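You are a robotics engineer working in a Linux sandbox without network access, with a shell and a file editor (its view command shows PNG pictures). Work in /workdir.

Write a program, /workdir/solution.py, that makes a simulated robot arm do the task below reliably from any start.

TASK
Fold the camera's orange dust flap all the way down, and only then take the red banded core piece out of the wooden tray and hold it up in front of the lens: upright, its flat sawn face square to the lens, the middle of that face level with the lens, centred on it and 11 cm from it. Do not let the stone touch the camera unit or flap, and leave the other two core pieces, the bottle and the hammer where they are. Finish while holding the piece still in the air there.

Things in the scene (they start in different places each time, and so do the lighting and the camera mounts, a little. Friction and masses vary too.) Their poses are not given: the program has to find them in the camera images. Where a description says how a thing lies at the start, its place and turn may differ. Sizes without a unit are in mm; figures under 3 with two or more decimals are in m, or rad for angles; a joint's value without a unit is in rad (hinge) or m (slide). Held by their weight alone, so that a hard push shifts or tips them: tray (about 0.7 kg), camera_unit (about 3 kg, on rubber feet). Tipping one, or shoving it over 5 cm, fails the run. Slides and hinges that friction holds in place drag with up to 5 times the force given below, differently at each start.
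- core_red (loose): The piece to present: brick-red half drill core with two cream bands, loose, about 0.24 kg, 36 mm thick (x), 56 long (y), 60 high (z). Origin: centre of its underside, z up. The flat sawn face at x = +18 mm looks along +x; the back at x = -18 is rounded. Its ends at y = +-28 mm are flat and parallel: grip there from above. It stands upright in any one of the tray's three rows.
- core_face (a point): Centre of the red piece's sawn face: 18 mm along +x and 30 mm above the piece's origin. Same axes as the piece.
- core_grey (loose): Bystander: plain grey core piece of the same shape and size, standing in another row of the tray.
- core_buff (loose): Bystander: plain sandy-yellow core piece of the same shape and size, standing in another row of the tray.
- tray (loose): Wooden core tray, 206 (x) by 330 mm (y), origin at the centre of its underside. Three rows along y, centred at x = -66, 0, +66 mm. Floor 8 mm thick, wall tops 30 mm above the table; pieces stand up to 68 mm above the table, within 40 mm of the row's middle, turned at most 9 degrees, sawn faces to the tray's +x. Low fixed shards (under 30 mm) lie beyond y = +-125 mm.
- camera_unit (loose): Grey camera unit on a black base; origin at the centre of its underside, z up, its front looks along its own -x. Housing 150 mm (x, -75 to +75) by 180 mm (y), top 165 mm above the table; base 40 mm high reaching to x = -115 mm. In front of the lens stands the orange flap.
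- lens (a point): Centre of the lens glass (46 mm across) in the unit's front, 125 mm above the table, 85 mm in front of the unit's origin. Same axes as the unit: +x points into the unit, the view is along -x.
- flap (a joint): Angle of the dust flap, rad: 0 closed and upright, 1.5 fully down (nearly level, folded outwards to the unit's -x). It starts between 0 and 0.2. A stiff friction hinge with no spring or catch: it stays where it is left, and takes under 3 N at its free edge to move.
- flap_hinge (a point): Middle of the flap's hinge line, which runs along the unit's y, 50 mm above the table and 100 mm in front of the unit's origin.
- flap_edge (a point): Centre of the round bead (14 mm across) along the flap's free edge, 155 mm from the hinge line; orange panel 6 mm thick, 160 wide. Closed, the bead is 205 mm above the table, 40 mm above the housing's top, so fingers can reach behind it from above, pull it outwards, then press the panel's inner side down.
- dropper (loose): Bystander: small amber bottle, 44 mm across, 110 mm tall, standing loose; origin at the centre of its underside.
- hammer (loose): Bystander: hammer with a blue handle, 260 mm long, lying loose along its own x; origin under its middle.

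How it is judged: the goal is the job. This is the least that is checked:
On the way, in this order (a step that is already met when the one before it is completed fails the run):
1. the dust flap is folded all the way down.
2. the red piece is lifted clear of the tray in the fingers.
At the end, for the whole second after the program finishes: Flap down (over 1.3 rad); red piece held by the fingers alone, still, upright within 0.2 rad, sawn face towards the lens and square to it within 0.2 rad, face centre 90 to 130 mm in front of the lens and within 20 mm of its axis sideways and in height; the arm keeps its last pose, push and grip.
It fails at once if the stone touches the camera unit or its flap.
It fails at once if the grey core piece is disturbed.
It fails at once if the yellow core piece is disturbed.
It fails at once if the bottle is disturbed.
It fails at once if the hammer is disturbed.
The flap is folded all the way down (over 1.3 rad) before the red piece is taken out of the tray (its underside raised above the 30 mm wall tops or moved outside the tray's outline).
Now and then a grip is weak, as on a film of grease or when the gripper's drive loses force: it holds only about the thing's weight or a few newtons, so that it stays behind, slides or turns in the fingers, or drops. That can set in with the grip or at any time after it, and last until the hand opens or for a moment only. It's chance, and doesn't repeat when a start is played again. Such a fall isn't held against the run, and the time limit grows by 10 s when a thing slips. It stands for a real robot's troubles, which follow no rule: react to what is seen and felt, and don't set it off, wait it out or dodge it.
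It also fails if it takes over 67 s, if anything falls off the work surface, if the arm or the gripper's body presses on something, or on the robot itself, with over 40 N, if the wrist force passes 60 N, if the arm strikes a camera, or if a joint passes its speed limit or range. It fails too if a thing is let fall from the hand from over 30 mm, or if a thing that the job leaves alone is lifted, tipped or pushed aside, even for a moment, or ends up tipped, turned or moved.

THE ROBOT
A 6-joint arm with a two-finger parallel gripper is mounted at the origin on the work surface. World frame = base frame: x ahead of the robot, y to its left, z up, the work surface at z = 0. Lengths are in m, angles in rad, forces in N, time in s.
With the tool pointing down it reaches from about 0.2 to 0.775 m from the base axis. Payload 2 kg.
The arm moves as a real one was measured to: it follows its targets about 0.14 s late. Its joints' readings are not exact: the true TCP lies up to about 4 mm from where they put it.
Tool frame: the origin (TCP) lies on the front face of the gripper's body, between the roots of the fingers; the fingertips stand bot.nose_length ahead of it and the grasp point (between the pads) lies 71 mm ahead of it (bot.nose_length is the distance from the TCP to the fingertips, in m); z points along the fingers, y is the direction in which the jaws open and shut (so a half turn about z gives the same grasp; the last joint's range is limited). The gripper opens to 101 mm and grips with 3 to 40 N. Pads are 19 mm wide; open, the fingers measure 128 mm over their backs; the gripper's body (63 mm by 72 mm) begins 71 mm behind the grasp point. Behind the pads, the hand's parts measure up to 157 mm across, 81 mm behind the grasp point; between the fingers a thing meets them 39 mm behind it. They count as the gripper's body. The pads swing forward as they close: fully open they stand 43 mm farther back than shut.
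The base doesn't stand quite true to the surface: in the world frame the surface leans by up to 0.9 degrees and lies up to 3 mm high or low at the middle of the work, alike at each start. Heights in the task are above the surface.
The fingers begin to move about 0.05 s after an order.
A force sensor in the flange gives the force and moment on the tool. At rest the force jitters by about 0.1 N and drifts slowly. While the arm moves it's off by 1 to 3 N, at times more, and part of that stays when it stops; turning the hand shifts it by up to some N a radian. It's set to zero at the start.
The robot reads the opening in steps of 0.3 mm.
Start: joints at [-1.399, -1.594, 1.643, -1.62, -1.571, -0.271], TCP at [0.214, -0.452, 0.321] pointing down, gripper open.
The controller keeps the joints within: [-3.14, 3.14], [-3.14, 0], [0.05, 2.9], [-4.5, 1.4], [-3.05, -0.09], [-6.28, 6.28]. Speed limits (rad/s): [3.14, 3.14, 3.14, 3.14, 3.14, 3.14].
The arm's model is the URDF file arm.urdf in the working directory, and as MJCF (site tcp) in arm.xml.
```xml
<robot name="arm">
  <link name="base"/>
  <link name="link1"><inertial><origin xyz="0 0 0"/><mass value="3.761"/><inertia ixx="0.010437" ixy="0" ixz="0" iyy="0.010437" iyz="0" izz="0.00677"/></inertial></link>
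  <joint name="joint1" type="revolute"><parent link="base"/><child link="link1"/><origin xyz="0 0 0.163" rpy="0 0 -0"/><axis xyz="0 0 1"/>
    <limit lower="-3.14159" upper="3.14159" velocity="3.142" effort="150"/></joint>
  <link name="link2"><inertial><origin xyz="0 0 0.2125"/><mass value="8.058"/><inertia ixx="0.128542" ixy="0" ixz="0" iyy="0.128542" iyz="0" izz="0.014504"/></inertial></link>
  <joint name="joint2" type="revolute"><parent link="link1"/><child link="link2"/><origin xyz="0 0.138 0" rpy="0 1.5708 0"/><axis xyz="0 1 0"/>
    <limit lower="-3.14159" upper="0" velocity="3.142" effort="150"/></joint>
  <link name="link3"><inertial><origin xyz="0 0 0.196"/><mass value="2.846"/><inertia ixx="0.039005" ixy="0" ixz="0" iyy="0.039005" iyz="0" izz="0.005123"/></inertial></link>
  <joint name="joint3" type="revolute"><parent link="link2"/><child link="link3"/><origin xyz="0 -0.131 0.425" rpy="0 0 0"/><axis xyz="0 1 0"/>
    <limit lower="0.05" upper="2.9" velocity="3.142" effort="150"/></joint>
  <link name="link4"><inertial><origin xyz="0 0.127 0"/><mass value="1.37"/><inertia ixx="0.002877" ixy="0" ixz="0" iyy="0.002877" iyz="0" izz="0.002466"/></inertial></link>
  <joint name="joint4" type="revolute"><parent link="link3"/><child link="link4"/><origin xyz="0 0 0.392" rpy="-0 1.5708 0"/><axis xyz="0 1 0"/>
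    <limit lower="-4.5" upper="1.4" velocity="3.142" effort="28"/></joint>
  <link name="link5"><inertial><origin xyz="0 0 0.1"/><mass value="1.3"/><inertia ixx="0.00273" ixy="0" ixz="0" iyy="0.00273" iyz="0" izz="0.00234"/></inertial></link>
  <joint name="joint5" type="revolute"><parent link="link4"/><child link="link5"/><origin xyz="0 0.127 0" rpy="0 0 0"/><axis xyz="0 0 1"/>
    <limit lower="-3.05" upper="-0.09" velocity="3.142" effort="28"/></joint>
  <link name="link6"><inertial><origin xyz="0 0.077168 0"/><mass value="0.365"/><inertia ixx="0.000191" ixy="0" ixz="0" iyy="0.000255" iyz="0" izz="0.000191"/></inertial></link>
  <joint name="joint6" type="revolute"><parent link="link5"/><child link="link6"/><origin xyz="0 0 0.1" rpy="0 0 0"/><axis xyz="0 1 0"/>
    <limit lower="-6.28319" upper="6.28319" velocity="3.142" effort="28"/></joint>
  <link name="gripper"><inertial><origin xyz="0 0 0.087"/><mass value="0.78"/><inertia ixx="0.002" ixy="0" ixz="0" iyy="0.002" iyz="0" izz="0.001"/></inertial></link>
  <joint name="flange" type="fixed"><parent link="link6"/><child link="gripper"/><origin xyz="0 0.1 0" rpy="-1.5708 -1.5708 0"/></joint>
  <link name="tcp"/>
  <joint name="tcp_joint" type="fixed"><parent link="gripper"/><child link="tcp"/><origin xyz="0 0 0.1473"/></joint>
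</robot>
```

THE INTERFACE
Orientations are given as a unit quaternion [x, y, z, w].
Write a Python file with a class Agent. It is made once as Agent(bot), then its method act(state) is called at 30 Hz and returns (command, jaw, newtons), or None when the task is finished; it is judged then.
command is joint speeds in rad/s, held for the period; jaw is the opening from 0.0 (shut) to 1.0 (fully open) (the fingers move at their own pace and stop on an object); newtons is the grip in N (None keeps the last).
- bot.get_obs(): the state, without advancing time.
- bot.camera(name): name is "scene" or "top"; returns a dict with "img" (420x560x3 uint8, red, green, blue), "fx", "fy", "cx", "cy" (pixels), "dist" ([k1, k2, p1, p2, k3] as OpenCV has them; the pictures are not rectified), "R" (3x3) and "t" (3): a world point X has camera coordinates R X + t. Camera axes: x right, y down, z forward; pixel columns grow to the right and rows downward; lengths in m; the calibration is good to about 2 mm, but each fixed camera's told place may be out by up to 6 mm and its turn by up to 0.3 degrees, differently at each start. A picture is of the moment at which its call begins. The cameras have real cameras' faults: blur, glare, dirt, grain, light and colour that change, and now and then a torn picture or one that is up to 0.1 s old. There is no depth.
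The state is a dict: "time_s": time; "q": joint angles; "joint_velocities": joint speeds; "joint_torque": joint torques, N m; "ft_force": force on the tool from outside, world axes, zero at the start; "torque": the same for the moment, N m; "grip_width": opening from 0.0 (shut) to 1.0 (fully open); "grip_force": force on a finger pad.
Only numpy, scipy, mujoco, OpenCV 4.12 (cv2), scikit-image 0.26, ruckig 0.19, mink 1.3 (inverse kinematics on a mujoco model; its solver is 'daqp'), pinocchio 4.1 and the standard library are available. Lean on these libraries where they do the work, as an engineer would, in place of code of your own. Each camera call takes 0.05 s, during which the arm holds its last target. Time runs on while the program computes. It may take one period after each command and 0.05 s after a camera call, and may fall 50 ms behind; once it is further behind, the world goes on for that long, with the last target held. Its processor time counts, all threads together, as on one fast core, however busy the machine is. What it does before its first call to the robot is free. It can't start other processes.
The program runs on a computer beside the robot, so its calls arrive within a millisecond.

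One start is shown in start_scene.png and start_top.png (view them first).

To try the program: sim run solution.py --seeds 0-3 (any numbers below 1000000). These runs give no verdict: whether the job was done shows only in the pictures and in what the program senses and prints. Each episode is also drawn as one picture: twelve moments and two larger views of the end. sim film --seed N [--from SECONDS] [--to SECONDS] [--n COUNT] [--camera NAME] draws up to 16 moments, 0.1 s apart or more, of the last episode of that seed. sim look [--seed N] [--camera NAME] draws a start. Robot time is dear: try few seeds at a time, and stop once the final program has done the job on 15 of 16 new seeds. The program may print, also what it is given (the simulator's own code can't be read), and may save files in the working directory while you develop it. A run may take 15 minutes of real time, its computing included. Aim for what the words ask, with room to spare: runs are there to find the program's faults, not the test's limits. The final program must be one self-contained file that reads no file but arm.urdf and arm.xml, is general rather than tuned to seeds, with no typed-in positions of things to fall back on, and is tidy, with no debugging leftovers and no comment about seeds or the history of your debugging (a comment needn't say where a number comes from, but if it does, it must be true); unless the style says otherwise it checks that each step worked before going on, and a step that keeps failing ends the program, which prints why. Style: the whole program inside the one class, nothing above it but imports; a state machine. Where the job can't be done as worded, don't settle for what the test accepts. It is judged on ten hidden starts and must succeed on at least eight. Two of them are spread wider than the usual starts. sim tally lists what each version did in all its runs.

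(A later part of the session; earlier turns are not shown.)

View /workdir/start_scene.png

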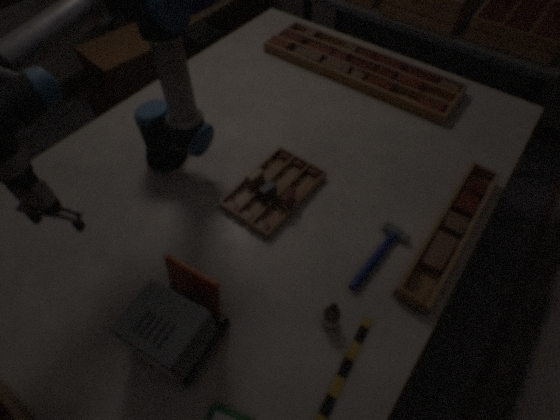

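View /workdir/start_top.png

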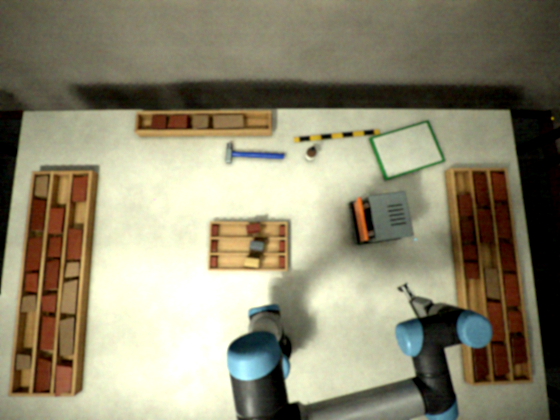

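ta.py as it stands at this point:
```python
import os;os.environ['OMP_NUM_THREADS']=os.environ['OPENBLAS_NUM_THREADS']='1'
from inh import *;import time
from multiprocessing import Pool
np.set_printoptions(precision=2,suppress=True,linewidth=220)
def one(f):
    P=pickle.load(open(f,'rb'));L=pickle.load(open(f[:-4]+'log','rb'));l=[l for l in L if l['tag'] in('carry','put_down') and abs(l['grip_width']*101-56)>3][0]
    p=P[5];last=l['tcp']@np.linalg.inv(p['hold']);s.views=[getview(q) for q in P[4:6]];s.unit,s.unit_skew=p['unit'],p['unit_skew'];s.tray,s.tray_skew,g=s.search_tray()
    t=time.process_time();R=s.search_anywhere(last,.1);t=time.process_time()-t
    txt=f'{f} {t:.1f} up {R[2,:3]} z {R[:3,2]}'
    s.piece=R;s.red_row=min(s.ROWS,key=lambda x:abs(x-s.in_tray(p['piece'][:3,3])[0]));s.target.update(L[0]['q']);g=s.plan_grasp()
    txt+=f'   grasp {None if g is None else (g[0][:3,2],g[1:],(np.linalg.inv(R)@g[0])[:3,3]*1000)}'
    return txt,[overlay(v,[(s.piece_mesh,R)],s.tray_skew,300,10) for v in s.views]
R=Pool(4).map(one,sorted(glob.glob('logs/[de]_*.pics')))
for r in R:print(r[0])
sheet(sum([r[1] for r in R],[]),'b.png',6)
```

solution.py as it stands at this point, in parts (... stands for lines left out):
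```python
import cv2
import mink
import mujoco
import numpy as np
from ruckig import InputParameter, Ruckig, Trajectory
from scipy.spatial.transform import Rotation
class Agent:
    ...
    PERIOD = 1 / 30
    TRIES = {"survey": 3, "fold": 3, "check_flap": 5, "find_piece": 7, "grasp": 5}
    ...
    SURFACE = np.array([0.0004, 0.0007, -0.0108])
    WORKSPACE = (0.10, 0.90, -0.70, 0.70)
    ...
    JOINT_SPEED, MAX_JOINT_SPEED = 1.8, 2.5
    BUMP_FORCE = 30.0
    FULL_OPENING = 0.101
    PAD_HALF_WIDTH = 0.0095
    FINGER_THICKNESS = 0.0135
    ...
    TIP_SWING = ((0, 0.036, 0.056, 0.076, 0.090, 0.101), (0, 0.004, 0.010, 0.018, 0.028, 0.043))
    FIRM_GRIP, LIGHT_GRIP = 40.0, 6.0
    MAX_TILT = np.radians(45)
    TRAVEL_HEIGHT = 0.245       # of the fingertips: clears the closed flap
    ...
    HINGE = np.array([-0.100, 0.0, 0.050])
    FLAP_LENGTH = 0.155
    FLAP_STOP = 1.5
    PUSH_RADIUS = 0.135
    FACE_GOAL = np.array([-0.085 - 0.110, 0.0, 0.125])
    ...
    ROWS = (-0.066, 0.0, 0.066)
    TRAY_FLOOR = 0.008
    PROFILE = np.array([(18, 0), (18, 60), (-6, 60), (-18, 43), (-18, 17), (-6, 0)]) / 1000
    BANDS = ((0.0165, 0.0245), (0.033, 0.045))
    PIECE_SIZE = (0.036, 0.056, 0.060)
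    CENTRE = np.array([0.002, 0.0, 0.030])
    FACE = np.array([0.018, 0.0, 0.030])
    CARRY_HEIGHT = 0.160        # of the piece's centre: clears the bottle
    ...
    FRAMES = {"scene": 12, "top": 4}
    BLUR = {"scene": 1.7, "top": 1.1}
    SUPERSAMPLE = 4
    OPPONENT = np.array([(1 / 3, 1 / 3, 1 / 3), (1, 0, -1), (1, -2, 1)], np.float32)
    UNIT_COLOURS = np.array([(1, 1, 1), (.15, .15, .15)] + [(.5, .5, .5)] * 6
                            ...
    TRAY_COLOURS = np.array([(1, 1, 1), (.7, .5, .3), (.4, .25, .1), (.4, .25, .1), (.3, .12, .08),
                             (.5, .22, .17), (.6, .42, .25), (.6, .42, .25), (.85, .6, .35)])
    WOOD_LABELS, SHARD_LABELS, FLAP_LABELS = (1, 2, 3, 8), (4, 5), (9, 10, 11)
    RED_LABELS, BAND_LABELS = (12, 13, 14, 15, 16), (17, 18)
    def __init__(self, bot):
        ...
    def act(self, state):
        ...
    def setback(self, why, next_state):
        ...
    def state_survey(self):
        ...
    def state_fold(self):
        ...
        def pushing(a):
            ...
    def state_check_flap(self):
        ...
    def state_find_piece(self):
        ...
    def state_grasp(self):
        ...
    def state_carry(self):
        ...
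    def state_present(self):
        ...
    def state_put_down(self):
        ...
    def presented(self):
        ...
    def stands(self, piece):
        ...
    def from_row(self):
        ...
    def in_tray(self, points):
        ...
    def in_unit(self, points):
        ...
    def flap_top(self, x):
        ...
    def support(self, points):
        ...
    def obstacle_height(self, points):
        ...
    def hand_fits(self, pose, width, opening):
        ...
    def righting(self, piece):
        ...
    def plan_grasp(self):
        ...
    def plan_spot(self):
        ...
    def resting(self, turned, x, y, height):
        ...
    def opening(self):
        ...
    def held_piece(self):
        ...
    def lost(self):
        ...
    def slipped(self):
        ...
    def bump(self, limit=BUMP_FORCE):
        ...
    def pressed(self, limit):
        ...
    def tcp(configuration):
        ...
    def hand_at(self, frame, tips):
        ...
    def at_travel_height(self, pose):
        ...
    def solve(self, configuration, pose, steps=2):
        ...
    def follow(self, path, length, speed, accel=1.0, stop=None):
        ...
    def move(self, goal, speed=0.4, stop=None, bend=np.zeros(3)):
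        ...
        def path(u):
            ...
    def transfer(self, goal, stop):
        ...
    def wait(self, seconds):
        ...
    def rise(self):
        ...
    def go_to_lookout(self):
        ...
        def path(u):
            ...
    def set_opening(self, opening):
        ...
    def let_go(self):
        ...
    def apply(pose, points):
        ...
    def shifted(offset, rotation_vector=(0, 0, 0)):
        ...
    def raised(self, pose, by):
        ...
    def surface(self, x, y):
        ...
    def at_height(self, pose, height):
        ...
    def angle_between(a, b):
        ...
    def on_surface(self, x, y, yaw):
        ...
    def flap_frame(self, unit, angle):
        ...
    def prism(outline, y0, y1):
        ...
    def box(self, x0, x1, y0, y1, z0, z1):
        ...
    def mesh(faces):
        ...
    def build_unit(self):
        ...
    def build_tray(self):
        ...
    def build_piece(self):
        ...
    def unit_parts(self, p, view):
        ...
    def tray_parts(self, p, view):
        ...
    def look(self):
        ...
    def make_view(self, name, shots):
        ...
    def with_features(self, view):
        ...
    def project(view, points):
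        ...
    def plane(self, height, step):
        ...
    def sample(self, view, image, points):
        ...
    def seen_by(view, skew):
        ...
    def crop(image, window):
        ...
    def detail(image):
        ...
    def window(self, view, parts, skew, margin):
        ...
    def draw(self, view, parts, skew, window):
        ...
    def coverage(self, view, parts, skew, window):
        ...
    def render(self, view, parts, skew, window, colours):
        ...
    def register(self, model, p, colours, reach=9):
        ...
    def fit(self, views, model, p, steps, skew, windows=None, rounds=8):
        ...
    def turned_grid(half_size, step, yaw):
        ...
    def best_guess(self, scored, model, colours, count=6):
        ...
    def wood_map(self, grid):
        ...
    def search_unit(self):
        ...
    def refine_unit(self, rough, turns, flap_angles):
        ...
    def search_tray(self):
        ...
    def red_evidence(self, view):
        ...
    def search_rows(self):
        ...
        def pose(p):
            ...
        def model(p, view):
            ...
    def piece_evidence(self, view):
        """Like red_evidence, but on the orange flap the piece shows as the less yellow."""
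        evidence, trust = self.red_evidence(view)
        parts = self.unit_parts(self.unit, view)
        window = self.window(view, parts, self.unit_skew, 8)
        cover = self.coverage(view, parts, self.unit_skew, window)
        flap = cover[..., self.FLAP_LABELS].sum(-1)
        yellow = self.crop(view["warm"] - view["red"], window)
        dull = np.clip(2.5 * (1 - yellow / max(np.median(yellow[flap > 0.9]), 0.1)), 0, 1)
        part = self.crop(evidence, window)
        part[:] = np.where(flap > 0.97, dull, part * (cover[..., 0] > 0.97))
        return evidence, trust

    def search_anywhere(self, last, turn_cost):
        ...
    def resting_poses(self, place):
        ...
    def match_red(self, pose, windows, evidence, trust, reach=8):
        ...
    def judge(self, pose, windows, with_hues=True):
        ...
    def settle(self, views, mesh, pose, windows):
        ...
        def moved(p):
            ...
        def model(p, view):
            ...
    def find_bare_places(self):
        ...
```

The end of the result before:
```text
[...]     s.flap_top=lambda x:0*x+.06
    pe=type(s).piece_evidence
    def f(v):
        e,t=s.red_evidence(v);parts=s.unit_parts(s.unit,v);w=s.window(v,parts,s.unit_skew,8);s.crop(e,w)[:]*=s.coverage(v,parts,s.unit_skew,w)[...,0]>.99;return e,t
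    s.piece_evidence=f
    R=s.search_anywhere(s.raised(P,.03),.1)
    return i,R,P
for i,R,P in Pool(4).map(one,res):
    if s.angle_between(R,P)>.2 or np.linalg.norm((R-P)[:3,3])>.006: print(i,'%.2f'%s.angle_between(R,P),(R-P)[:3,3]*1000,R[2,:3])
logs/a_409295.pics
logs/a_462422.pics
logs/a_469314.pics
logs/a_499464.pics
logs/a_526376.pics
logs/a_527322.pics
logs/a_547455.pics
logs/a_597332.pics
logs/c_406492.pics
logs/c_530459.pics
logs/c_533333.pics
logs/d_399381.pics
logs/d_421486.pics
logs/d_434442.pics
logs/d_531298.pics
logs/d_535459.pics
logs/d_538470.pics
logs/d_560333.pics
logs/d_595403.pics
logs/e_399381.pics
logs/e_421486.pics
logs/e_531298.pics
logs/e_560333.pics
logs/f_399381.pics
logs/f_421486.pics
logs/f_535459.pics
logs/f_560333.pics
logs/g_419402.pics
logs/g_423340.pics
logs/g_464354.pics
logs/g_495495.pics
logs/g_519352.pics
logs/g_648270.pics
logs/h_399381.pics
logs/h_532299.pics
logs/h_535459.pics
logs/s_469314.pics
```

```bash
cd /workdir && cat inh.py; cat > tc.py <<'E'
import os;os.environ['OMP_NUM_THREADS']=os.environ['OPENBLAS_NUM_THREADS']='1'
from inh import *
np.set_printoptions(precision=3,suppress=True,linewidth=220)
ims=[]
for f,k in (('logs/h_532299.pics',4),('logs/h_532299.pics',6),('logs/h_535459.pics',4)):
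    P=pickle.load(open(f,'rb'));L=pickle.load(open(f[:-4]+'log','rb'));l=[l for l in L if l['tag'] in('carry','put_down') and abs(l['grip_width']*101-56)>3][0]
    p=P[k+1];last=l['tcp']@np.linalg.inv(p['hold']);s.views=[getview(q) for q in P[k:k+2]];s.unit,s.unit_skew=p['unit'],p['unit_skew'];s.tray,s.tray_skew,g=s.search_tray()
    R=s.search_anywhere(last,.1);print(f,R[:3,3],R[2,:3],'tray',s.in_tray(s.apply(R,s.CENTRE)),'unit',s.in_unit(s.apply(R,s.CENTRE)))
    for v in s.views:
        ims.append(overlay(v,[(s.piece_mesh,R)],s.tray_skew,300,30))
    for v in s.views:
        e,t=s.piece_evidence(v);print(t)
        ims.append(overlay(dict(v,img=cv2.merge([e]*3)),[(s.piece_mesh,R)],s.tray_skew,300,30))
sheet(ims,'b.png',4)
E
python tc.py
```

View /workdir/b.png

```text
import pickle,glob,sys,numpy as np,cv2
from solution import Agent
class Bot: nose_length=.0862
s=Agent(Bot())
def getview(p):
    v=dict(p['view']);v['img']=v['img'].astype(np.float32)
    return s.with_features(v)
def overlay(v,parts,skew,k=400,pad=14,focus=None,lines=True):
    u0,v0,w,h=s.window(v,focus or parts,skew,pad);m=max(w,h);win=(min(u0,560-m),min(v0,420-m),m,m)
    im=s.crop(v['img'],win); im=np.clip(im/np.percentile(im,98),0,1)**.8*255
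    im=cv2.resize(im[:,:,::-1],(k,k),interpolation=cv2.INTER_CUBIC).clip(0,255).astype(np.uint8)
    if lines:
        s.SUPERSAMPLE=12;lab=cv2.resize(s.draw(v,parts,skew,win),(k,k),interpolation=cv2.INTER_NEAREST);s.SUPERSAMPLE=4
        e=(lab!=np.roll(lab,1,0))|(lab!=np.roll(lab,1,1)); im[e]=(im[e]*.5+np.array([0,255,0])*.5)
    return im
def sheet(ims,name,n=4):
    ims=ims+[ims[0]*0]*(-len(ims)%n)
    cv2.imwrite(name,np.vstack([np.hstack(ims[i:i+n]) for i in range(0,len(ims),n)]))
if __name__=='__main__':
    ims=[]
    for f in sorted(glob.glob(f'logs/{sys.argv[1]}*.pics')):
        for p in pickle.load(open(f,'rb')):
            if p['state']=='inspect' and p['view']['name']=='scene':
                im=overlay(getview(p),[(s.piece_mesh,p['tcp']@np.linalg.inv(p['hold']))],(0,0));cv2.putText(im,f[5:-5],(5,20),0,.6,(0,255,0),2);ims.append(im)
    sheet(ims,'b.png')
logs/h_532299.pics [ 0.455 -0.151  0.06 ] [0. 0. 1.] tray [-0.058 -0.288  0.087] unit [-0.161 -0.048  0.087]
31.078176
64
logs/h_532299.pics [ 0.462 -0.126  0.078] [-1.  0.  0.] tray [-0.047 -0.292  0.073] unit [-0.154 -0.038  0.073]
35.137146
64
logs/h_535459.pics [ 0.564 -0.156  0.021] [-1.  0.  0.] tray [ 0.022 -0.276  0.016] unit [-0.279 -0.061  0.016]
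64
64
```

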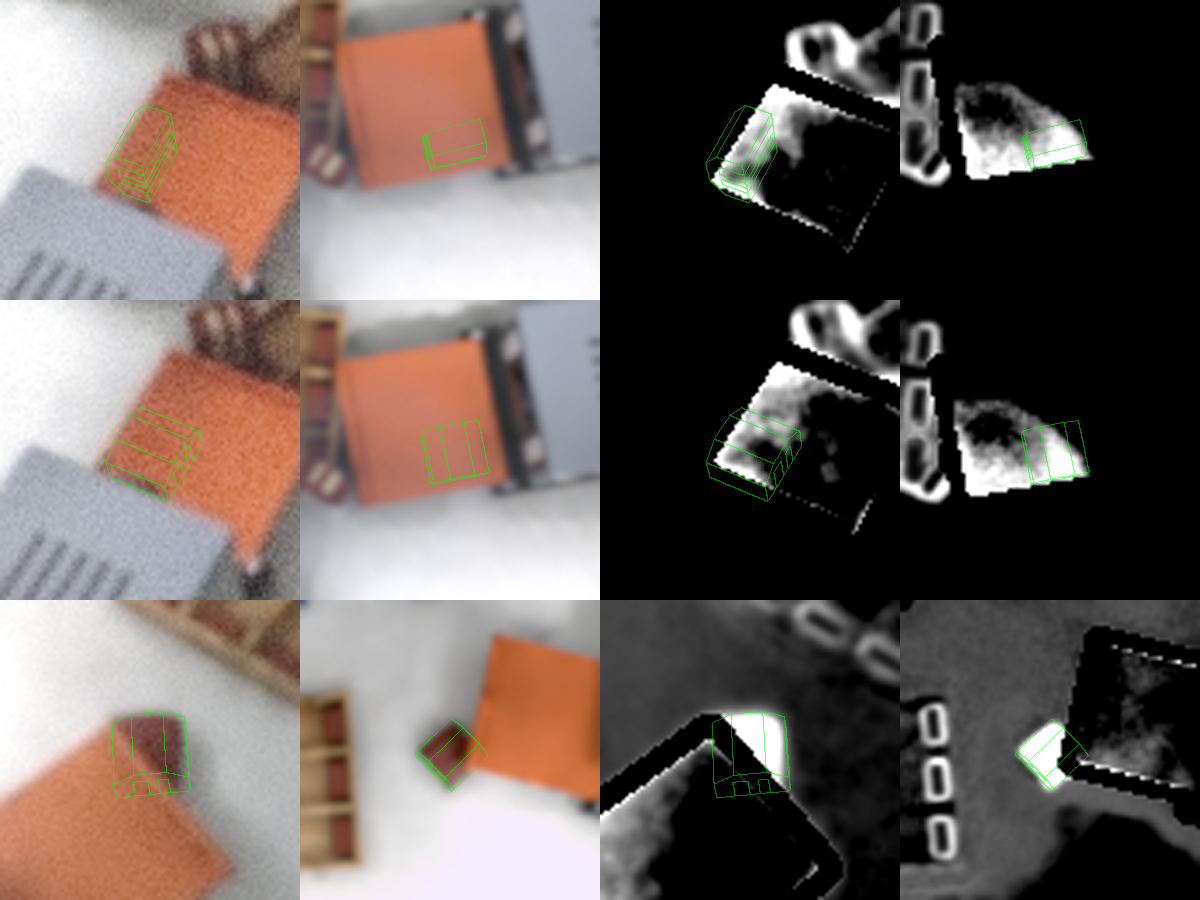

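```bash
cd /workdir && cp solution.py sol_before_glare.py && python ta.py | cut -c1-200 > ta_old.txt; python - <<'E'
s=open('solution.py').read()
def rep(a,b):
    global s
    assert s.count(a)==1,a
    s=s.replace(a,b)
rep('''the piece shows as the less yellow."""''','''the piece shows as darker and less yellow."""''')
rep('''        yellow = self.crop(view["warm"] - view["red"], window)
        dull = np.clip(2.5 * (1 - yellow / max(np.median(yellow[flap > 0.9]), 0.1)), 0, 1)
''','''        cues = (self.crop(cue, window) for cue in (view["warm"] - view["red"], view["grey"]))
        share = np.max([cue / max(np.median(cue[flap > 0.9]), 0.1) for cue in cues], 0)
        dull = np.clip(2.5 * (1 - share), 0, 1)
''')
open('solution.py','w').write(s)
E
python ta.py | cut -c1-200 > ta_new.txt; cat ta_old.txt; echo; cat ta_new.txt; cp b.png c.png; cat >> tc.py <<'E'
E
sed -i 's/^    for v in s.views:\n        ims/&/; s/print(f,R\[:3,3\]/s.piece=R;s.red_row=min(s.ROWS,key=lambda x:abs(x-s.in_tray(P[5]["piece"][:3,3])[0]));s.target.update(L[0]["q"]);print(s.plan_grasp());print(f,R[:3,3]/' tc.py; python tc.py
```

View /workdir/b.png

```text
logs/d_399381.pics 0.5 up [1. 0. 0.] z [-0.35  0.94  0.  ]   grasp (array([ 0.,  0., -1.]), (0.056, 0.086), array([72.2,  0. , 30. ]))
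logs/d_421486.pics 0.6 up [ 0. -1.  0.] z [-0.12  0.99  0.  ]   grasp (array([ 0.08, -0.7 , -0.71]), (0.036, 0.066), array([  2.  , -53.88,  83.88]))
logs/d_434442.pics 0.5 up [0. 0. 1.] z [0. 0. 1.]   grasp (array([ 0.,  0., -1.]), (0.056, 0.086), array([  2. ,   0. , 104.2]))
logs/d_531298.pics 0.3 up [1. 0. 0.] z [-0.16  0.99  0.  ]   grasp (array([ 0.11, -0.7 , -0.71]), (0.056, 0.086), array([51.64, -0.  , 79.64]))
logs/d_535459.pics 0.5 up [0. 1. 0.] z [0.67 0.74 0.  ]   grasp (array([-0.47, -0.52, -0.71]), (0.036, 0.066), array([ 2.  , 62.37, 92.37]))
logs/d_538470.pics 0.6 up [0. 0. 1.] z [0. 0. 1.]   grasp (array([ 0.,  0., -1.]), (0.056, 0.086), array([  2. ,   0. , 104.2]))
logs/d_560333.pics 0.5 up [0. 1. 0.] z [-0.86 -0.51  0.  ]   grasp (array([ 0.61,  0.36, -0.71]), (0.036, 0.066), array([ 2.  , 53.88, 83.88]))
logs/d_595403.pics 0.5 up [0. 0. 1.] z [0. 0. 1.]   grasp (array([ 0.,  0., -1.]), (0.056, 0.086), array([  2. ,   0. , 112.2]))
logs/e_399381.pics 0.3 up [-1.  0.  0.] z [ 0.35 -0.94  0.  ]   grasp (array([ 0.,  0., -1.]), (0.056, 0.086), array([-68.2,   0. ,  30. ]))
logs/e_421486.pics 0.6 up [1. 0. 0.] z [-1.    0.03  0.  ]   grasp (array([ 0.,  0., -1.]), (0.056, 0.086), array([72.2,  0. , 30. ]))
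logs/e_531298.pics 0.6 up [0. 1. 0.] z [ 1.   -0.05  0.  ]   grasp None
logs/e_560333.pics 0.6 up [0.71 0.   0.71] z [-0.7   0.1   0.71]   grasp (array([ 0.38, -0.05, -0.92]), (0.056, 0.086), array([ 33.46,  -0.  , 105.94]))

logs/d_399381.pics 0.5 up [1. 0. 0.] z [-0.35  0.94  0.  ]   grasp (array([ 0.,  0., -1.]), (0.056, 0.086), array([72.2,  0. , 30. ]))
logs/d_421486.pics 0.7 up [ 0. -1.  0.] z [-0.12  0.99  0.  ]   grasp (array([ 0.08, -0.7 , -0.71]), (0.036, 0.066), array([  2.  , -53.88,  83.88]))
logs/d_434442.pics 0.6 up [0. 0. 1.] z [0. 0. 1.]   grasp (array([ 0.,  0., -1.]), (0.056, 0.086), array([  2. ,   0. , 104.2]))
logs/d_531298.pics 0.4 up [1. 0. 0.] z [-0.16  0.99  0.  ]   grasp (array([ 0.11, -0.7 , -0.71]), (0.056, 0.086), array([51.64,  0.  , 79.64]))
logs/d_535459.pics 0.6 up [0. 1. 0.] z [0.67 0.74 0.  ]   grasp (array([-0.47, -0.52, -0.71]), (0.036, 0.066), array([ 2.  , 62.37, 92.37]))
logs/d_538470.pics 0.7 up [0. 0. 1.] z [0. 0. 1.]   grasp (array([ 0.,  0., -1.]), (0.056, 0.086), array([  2. ,   0. , 104.2]))
logs/d_560333.pics 0.5 up [0. 1. 0.] z [-0.86 -0.51  0.  ]   grasp (array([ 0.61,  0.36, -0.71]), (0.036, 0.066), array([ 2.  , 53.88, 83.88]))
logs/d_595403.pics 0.5 up [0. 0. 1.] z [0. 0. 1.]   grasp (array([ 0.,  0., -1.]), (0.056, 0.086), array([  2. ,   0. , 112.2]))
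logs/e_399381.pics 0.4 up [-1.  0.  0.] z [ 0.35 -0.94  0.  ]   grasp (array([ 0.,  0., -1.]), (0.056, 0.086), array([-68.2,   0. ,  30. ]))
logs/e_421486.pics 0.7 up [1. 0. 0.] z [-1.    0.03  0.  ]   grasp (array([ 0.,  0., -1.]), (0.056, 0.086), array([72.2,  0. , 30. ]))
logs/e_531298.pics 0.7 up [0. 1. 0.] z [ 1.   -0.05  0.  ]   grasp None
logs/e_560333.pics 0.7 up [0.71 0.   0.71] z [-0.7   0.1   0.71]   grasp (array([ 0.38, -0.05, -0.92]), (0.056, 0.086), array([ 33.46,  -0.  , 105.94]))
(array([[-0.549, -0.836,  0.   ,  0.433],
       [-0.836,  0.549,  0.   , -0.013],
       [ 0.   ,  0.   , -1.   ,  0.144],
       [ 0.   ,  0.   ,  0.   ,  1.   ]]), 0.036, 0.066)
logs/h_532299.pics [0.448 0.013 0.056] [0. 1. 0.] tray [-0.093 -0.153  0.055] unit [-0.3   -0.046  0.055]
31.078176
64
(array([[-0.637, -0.771,  0.   ,  0.434],
       [-0.771,  0.637,  0.   , -0.013],
       [ 0.   ,  0.   , -1.   ,  0.144],
       [ 0.   ,  0.   ,  0.   ,  1.   ]]), 0.036, 0.066)
logs/h_532299.pics [0.451 0.011 0.056] [0. 1. 0.] tray [-0.093 -0.153  0.055] unit [-0.3   -0.046  0.055]
35.137146
64
None
logs/h_535459.pics [ 0.564 -0.156  0.021] [-1.  0.  0.] tray [ 0.022 -0.276  0.016] unit [-0.279 -0.061  0.016]
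64
64
```

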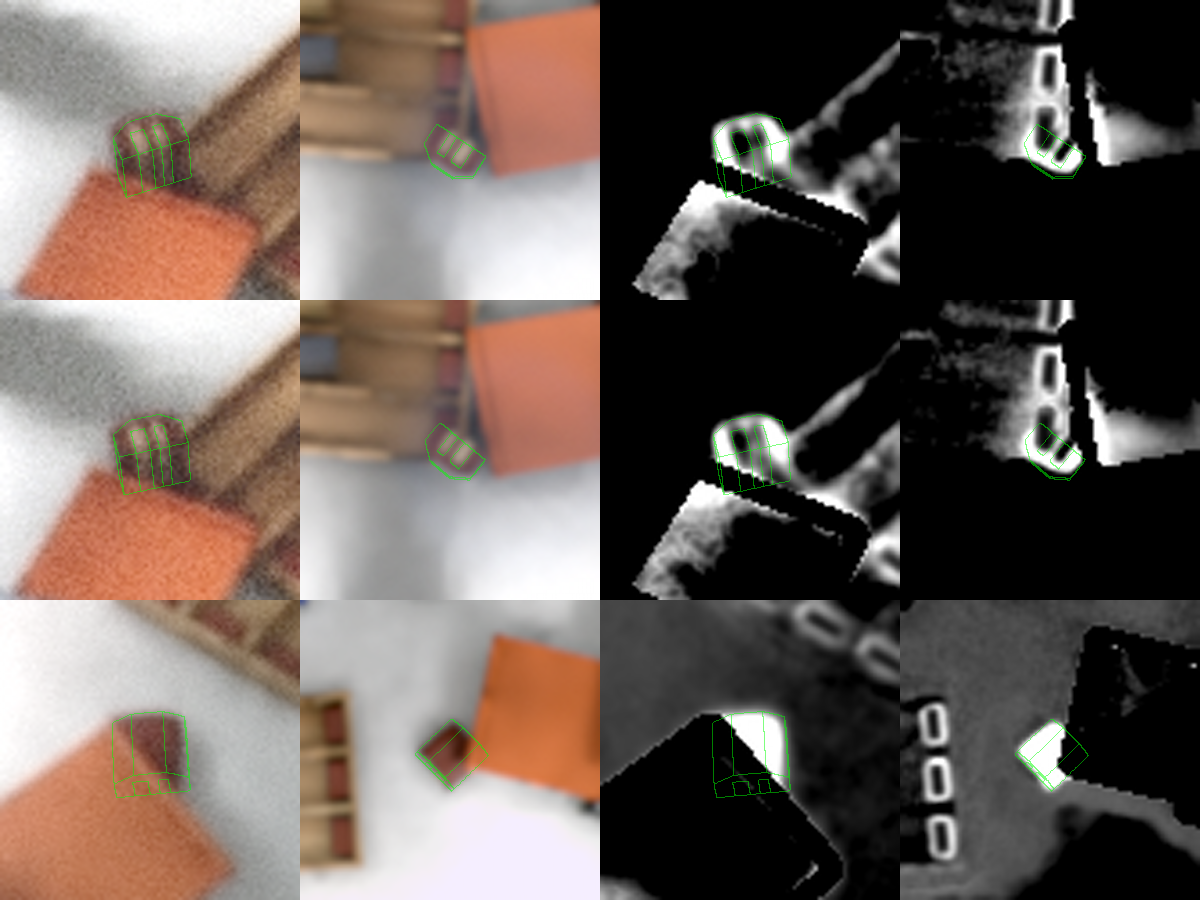

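```bash
cd /workdir && (cat solution.py; echo "import collections; WHEN=collections.defaultdict(lambda:1.7)"; cat drop.txt; echo "RUN='i'"; cat hook.txt) > dev.py; sim run dev.py --seeds 41 | grep -v '^  printed'
```

```text
seed 41: ran (50.59 s, 2.29 s of it while the program computed)
  peaks (forces smoothed over 0.04 s; joint_speed as a share of its limit): {'wrist_N': 14.67, 'joint_speed': 0.57}
    log i_532299
    0.0 survey [ 0.532 -0.299 -1.386  0.167] [-0.001 -0.001]
    11.2 check_flap [ 0.533 -0.301 -1.392  1.5  ] [-0.001 -0.   ]
    drop at 19.15
    17.4 grasp [ 0.538  0.131 -0.078] [0.47  0.174 0.007] up [ 0.002 -0.011  1.   ] w 55.4 tilt 0.01 -> carry
    19.2 s, carry: the piece slipped
    20.3 s, put_down: the piece fell from the fingers
    20.3 put_down [ 0.478 -0.002  0.332]
    28.0 grasp [ 0.538  0.131 -0.078] [0.34  0.013 0.019] up [-1.  0.  0.] w 55.6 tilt 0.79 -> put_down
    35.5 put_down [0.33  0.291 0.329]
    45.5 grasp [ 0.538  0.131 -0.078] [ 0.3    0.23  -0.002] up [0. 0. 1.] w 55.6 tilt 0.00 -> carry
    Done.
    width 55.4-55.6 force 38.7-41.7 Fz end -1.7
seed 41 drawn, picture: /workdir/pics/film_115_41.png
1 run
```

```bash
cd /workdir && md5sum solution.py && sim run solution.py --seeds 100-107 | sed 's/(forces smoothed.*limit)//'
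```

```text
fb02c96f60c9afce5941400a6852c888  solution.py
seed 100: ran (23.13 s, 0.73 s of it while the program computed)
  peaks : {'wrist_N': 9.54, 'joint_speed': 0.44}
  printed:
    Done.
seed 101: ran (22.62 s, 0.72 s of it while the program computed)
  peaks : {'wrist_N': 13.0, 'joint_speed': 0.44}
  printed:
    Done.
seed 102: ran (22.05 s, 0.75 s of it while the program computed)
  peaks : {'wrist_N': 11.97, 'joint_speed': 0.52}
  printed:
    Done.
seed 103: ran (26.83 s, 0.8 s of it while the program computed)
  peaks : {'wrist_N': 8.97, 'joint_speed': 0.43}
  printed:
    18.9 s, grasp: the grip is weak
    Done.
seed 104: ran (23.65 s, 0.85 s of it while the program computed)
  peaks : {'wrist_N': 13.9, 'joint_speed': 0.44}
  printed:
    Done.
seed 105: ran (23.11 s, 0.71 s of it while the program computed)
  peaks : {'wrist_N': 12.04, 'joint_speed': 0.45}
  printed:
    Done.
seed 106: ran (22.82 s, 0.72 s of it while the program computed)
  peaks : {'wrist_N': 9.97, 'joint_speed': 0.44}
  printed:
    Done.
seed 107: ran (22.55 s, 0.78 s of it while the program computed)
  peaks : {'wrist_N': 14.61, 'joint_speed': 0.49}
  printed:
    Done.
seed 100 drawn, picture: /workdir/pics/film_123_100.png
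seed 101 drawn, picture: /workdir/pics/film_123_101.png
seed 102 drawn, picture: /workdir/pics/film_123_102.png
seed 103 drawn, picture: /workdir/pics/film_123_103.png
seed 104 drawn, picture: /workdir/pics/film_123_104.png
seed 105 drawn, picture: /workdir/pics/film_123_105.png
seed 106 drawn, picture: /workdir/pics/film_123_106.png
seed 107 drawn, picture: /workdir/pics/film_123_107.png
8 run
```

```bash
cd /workdir && cat > ends.py <<'E'
import sys,glob,cv2,numpy as np
ims=[]
for s in sys.argv[2:]:
    f=sorted(glob.glob(f'pics/film_*_{s}.png'))[-1];im=cv2.imread(f)[675:]
    # keep the middle of both end views
    a=cv2.resize(im[150:330,200:480],(420,270),interpolation=cv2.INTER_CUBIC);b=cv2.resize(im[120:400,660:1096],(420,270),interpolation=cv2.INTER_CUBIC)
    x=np.hstack([a,b]);x=(np.clip(x/np.percentile(x,99),0,1)**.8*255).astype(np.uint8);cv2.putText(x,s,(5,22),0,.8,(0,255,0),2);ims.append(x)
cv2.imwrite(sys.argv[1],np.vstack([np.hstack(ims[i:i+2]) for i in range(0,len(ims),2)]))
E
python ends.py b.png 100 101 102 103 104 105 106 107
```

View /workdir/b.png

View /workdir/pics/film_123_103.png

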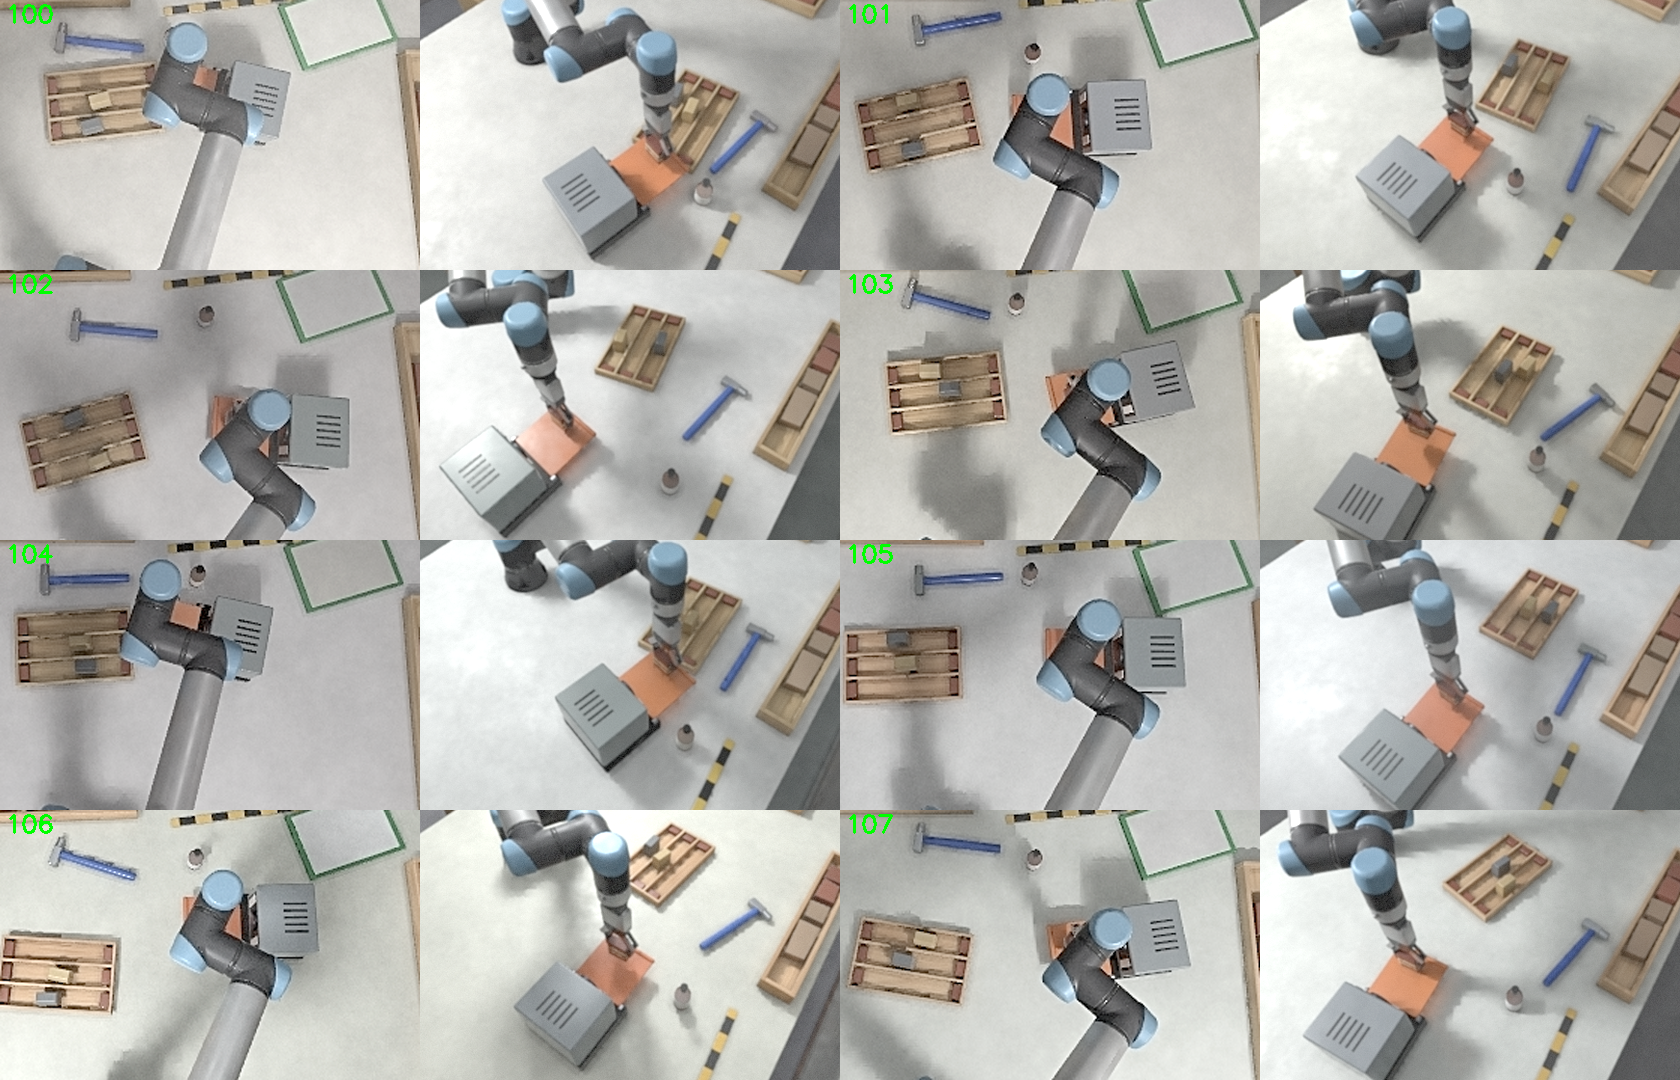

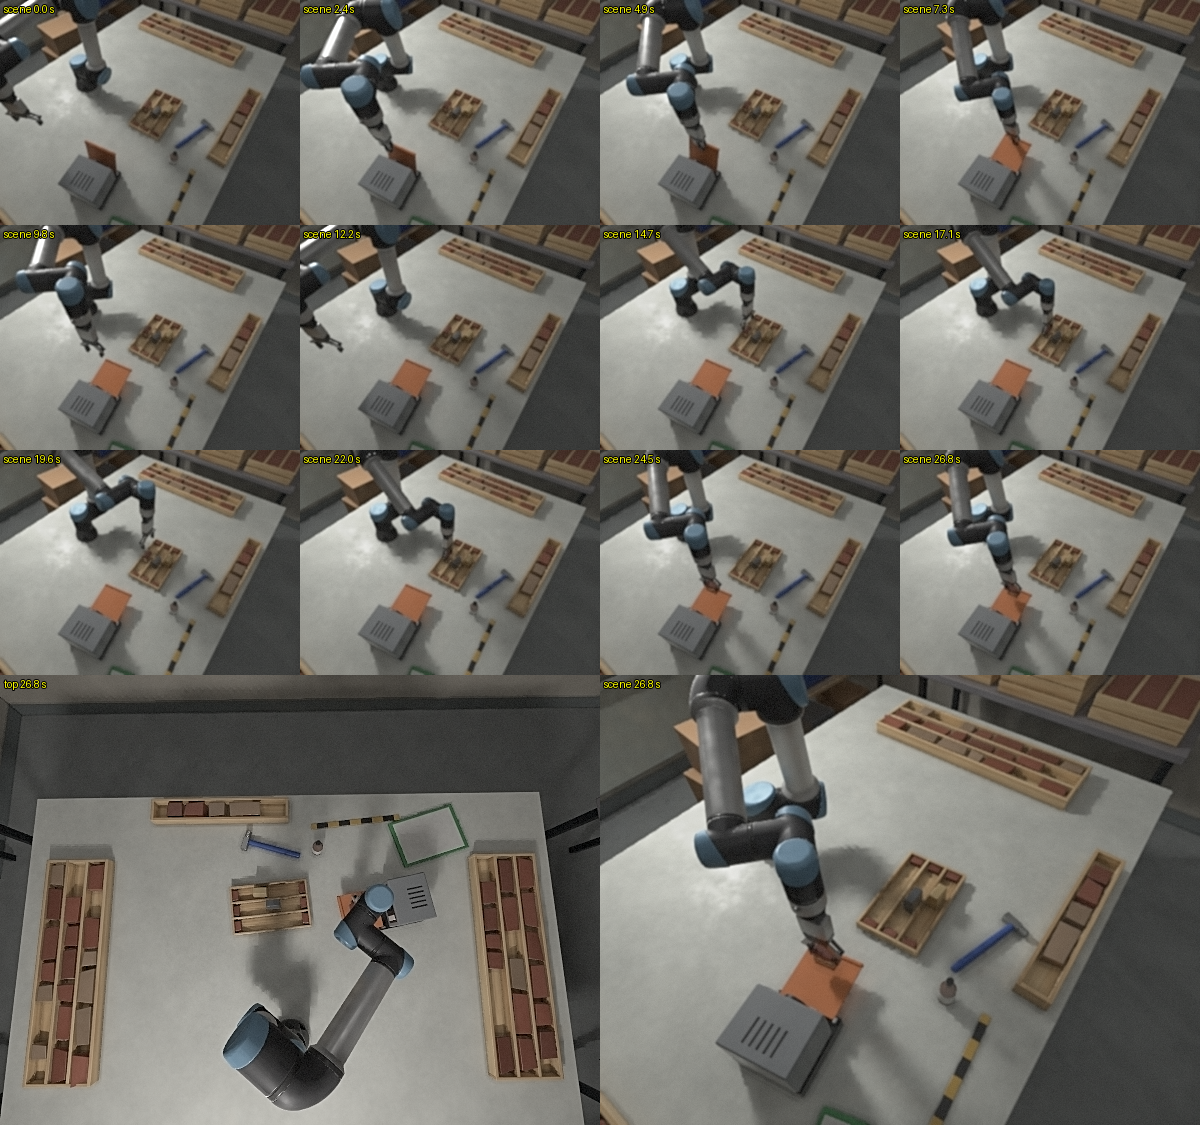

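```bash
cd /workdir && sim run solution.py --seeds 108-115 | sed 's/(forces smoothed.*limit)//' && python ends.py b.png 108 109 110 111 112 113 114 115; sim tally | tail -6; md5sum solution.py
```

View /workdir/b.png

```text
seed 108: ran (27.66 s, 0.69 s of it while the program computed)
  peaks : {'wrist_N': 13.85, 'joint_speed': 0.47}
  printed:
    19.6 s, grasp: the grip is weak
    Done.
seed 109: ran (22.32 s, 0.82 s of it while the program computed)
  peaks : {'wrist_N': 10.39, 'joint_speed': 0.51}
  printed:
    Done.
seed 110: ran (22.57 s, 0.77 s of it while the program computed)
  peaks : {'wrist_N': 9.15, 'joint_speed': 0.44}
  printed:
    Done.
seed 111: ran (22.6 s, 0.9 s of it while the program computed)
  peaks : {'wrist_N': 10.52, 'joint_speed': 0.48}
  printed:
    Done.
seed 112: ran (23.17 s, 0.88 s of it while the program computed)
  peaks : {'wrist_N': 10.9, 'joint_speed': 0.52}
  printed:
    Done.
seed 113: ran (21.87 s, 0.7 s of it while the program computed)
  peaks : {'wrist_N': 15.0, 'joint_speed': 0.45}
  printed:
    Done.
seed 114: ran (21.92 s, 0.78 s of it while the program computed)
  peaks : {'wrist_N': 16.26, 'joint_speed': 0.44}
  printed:
    Done.
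seed 115: ran (22.67 s, 0.73 s of it while the program computed)
  peaks : {'wrist_N': 13.37, 'joint_speed': 0.47}
  printed:
    Done.
seed 108 drawn, picture: /workdir/pics/film_131_108.png
seed 109 drawn, picture: /workdir/pics/film_131_109.png
seed 110 drawn, picture: /workdir/pics/film_131_110.png
seed 111 drawn, picture: /workdir/pics/film_131_111.png
seed 112 drawn, picture: /workdir/pics/film_131_112.png
seed 113 drawn, picture: /workdir/pics/film_131_113.png
seed 114 drawn, picture: /workdir/pics/film_131_114.png
seed 115 drawn, picture: /workdir/pics/film_131_115.png
8 run
version 13, dev.py: 4 runs, on seeds 33-34,36,40; peak wrist force 29 N, highest fall 101 mm, largest shift of a thing to be left alone 8 mm
version 14, dev.py: 6 runs, on seeds 8,21,39,47-48,61; peak wrist force 16 N, highest fall 0 mm, largest shift of a thing to be left alone 0 mm
version 15, dev.py: 1 runs, on seeds 34; peak wrist force 16 N, highest fall 36 mm, largest shift of a thing to be left alone 0 mm
version 16, dev.py: 2 runs, on seeds 40-41; peak wrist force 15 N, highest fall 78 mm, largest shift of a thing to be left alone 1 mm
version 17, dev.py: 1 runs, on seeds 41; peak wrist force 15 N, highest fall 68 mm, largest shift of a thing to be left alone 0 mm
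version 18, solution.py as it stands: 16 runs, on seeds 100-115; peak wrist force 16 N, highest fall 0 mm, largest shift of a thing to be left alone 0 mm
fb02c96f60c9afce5941400a6852c888  solution.py
```

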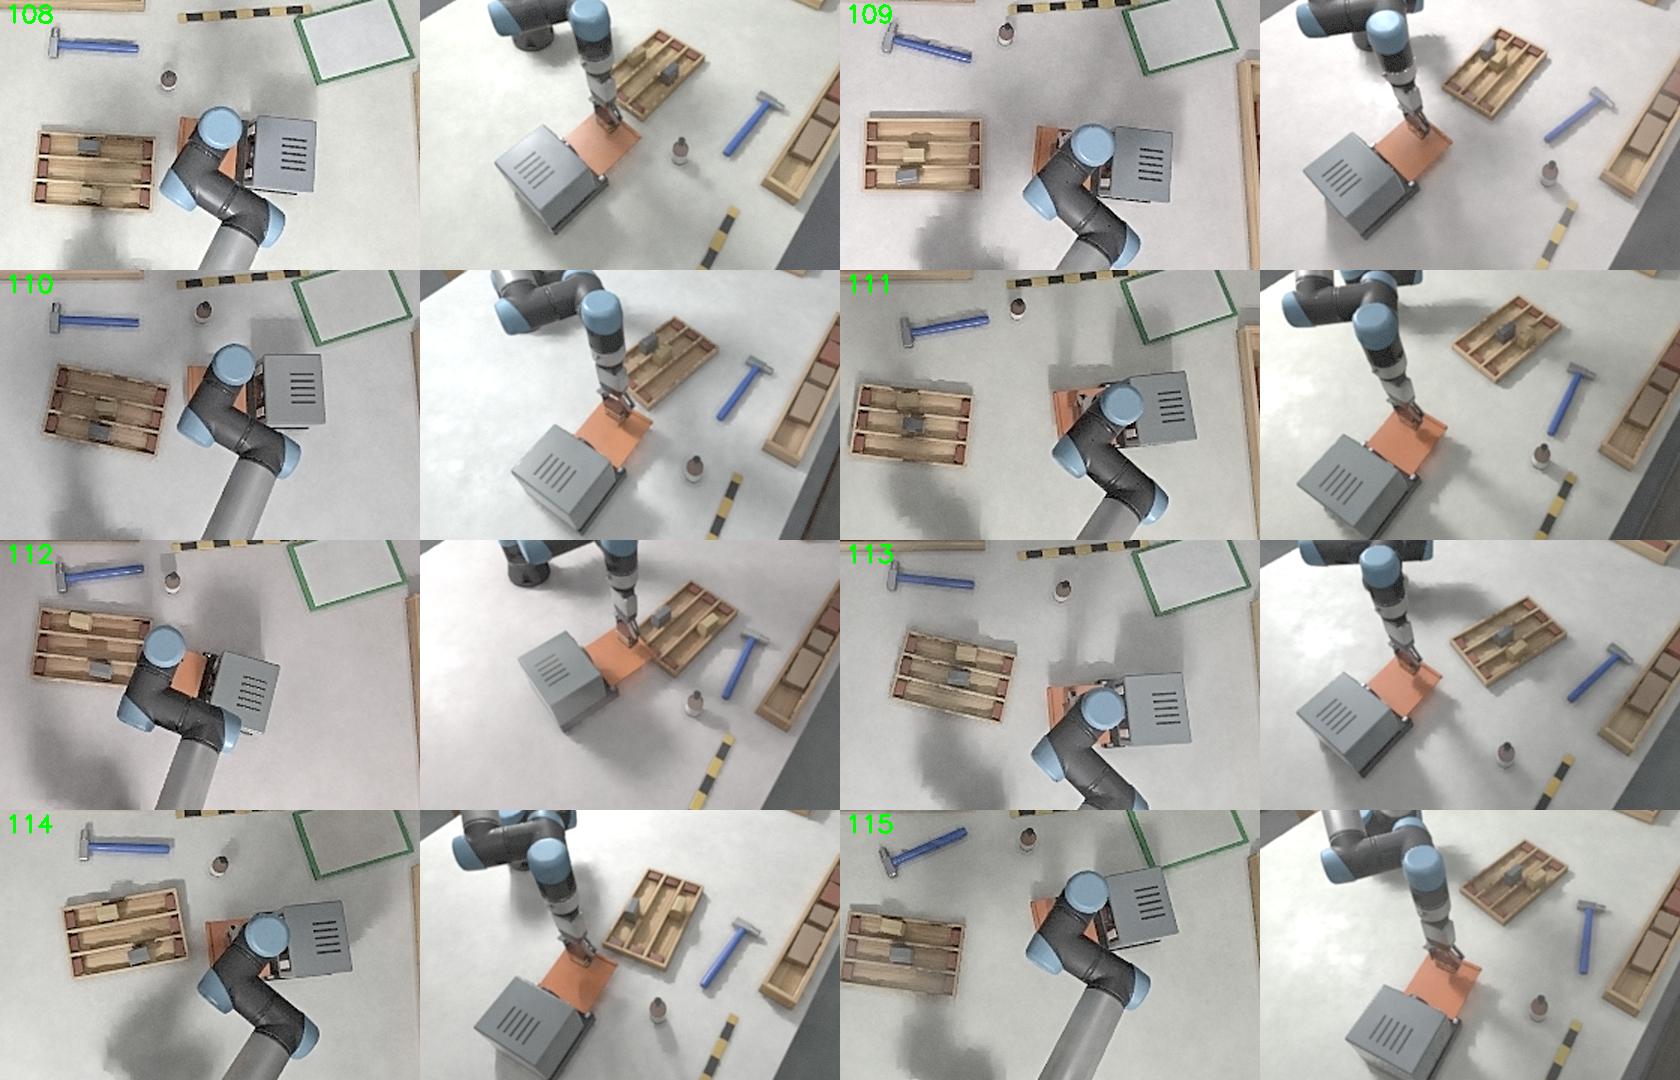

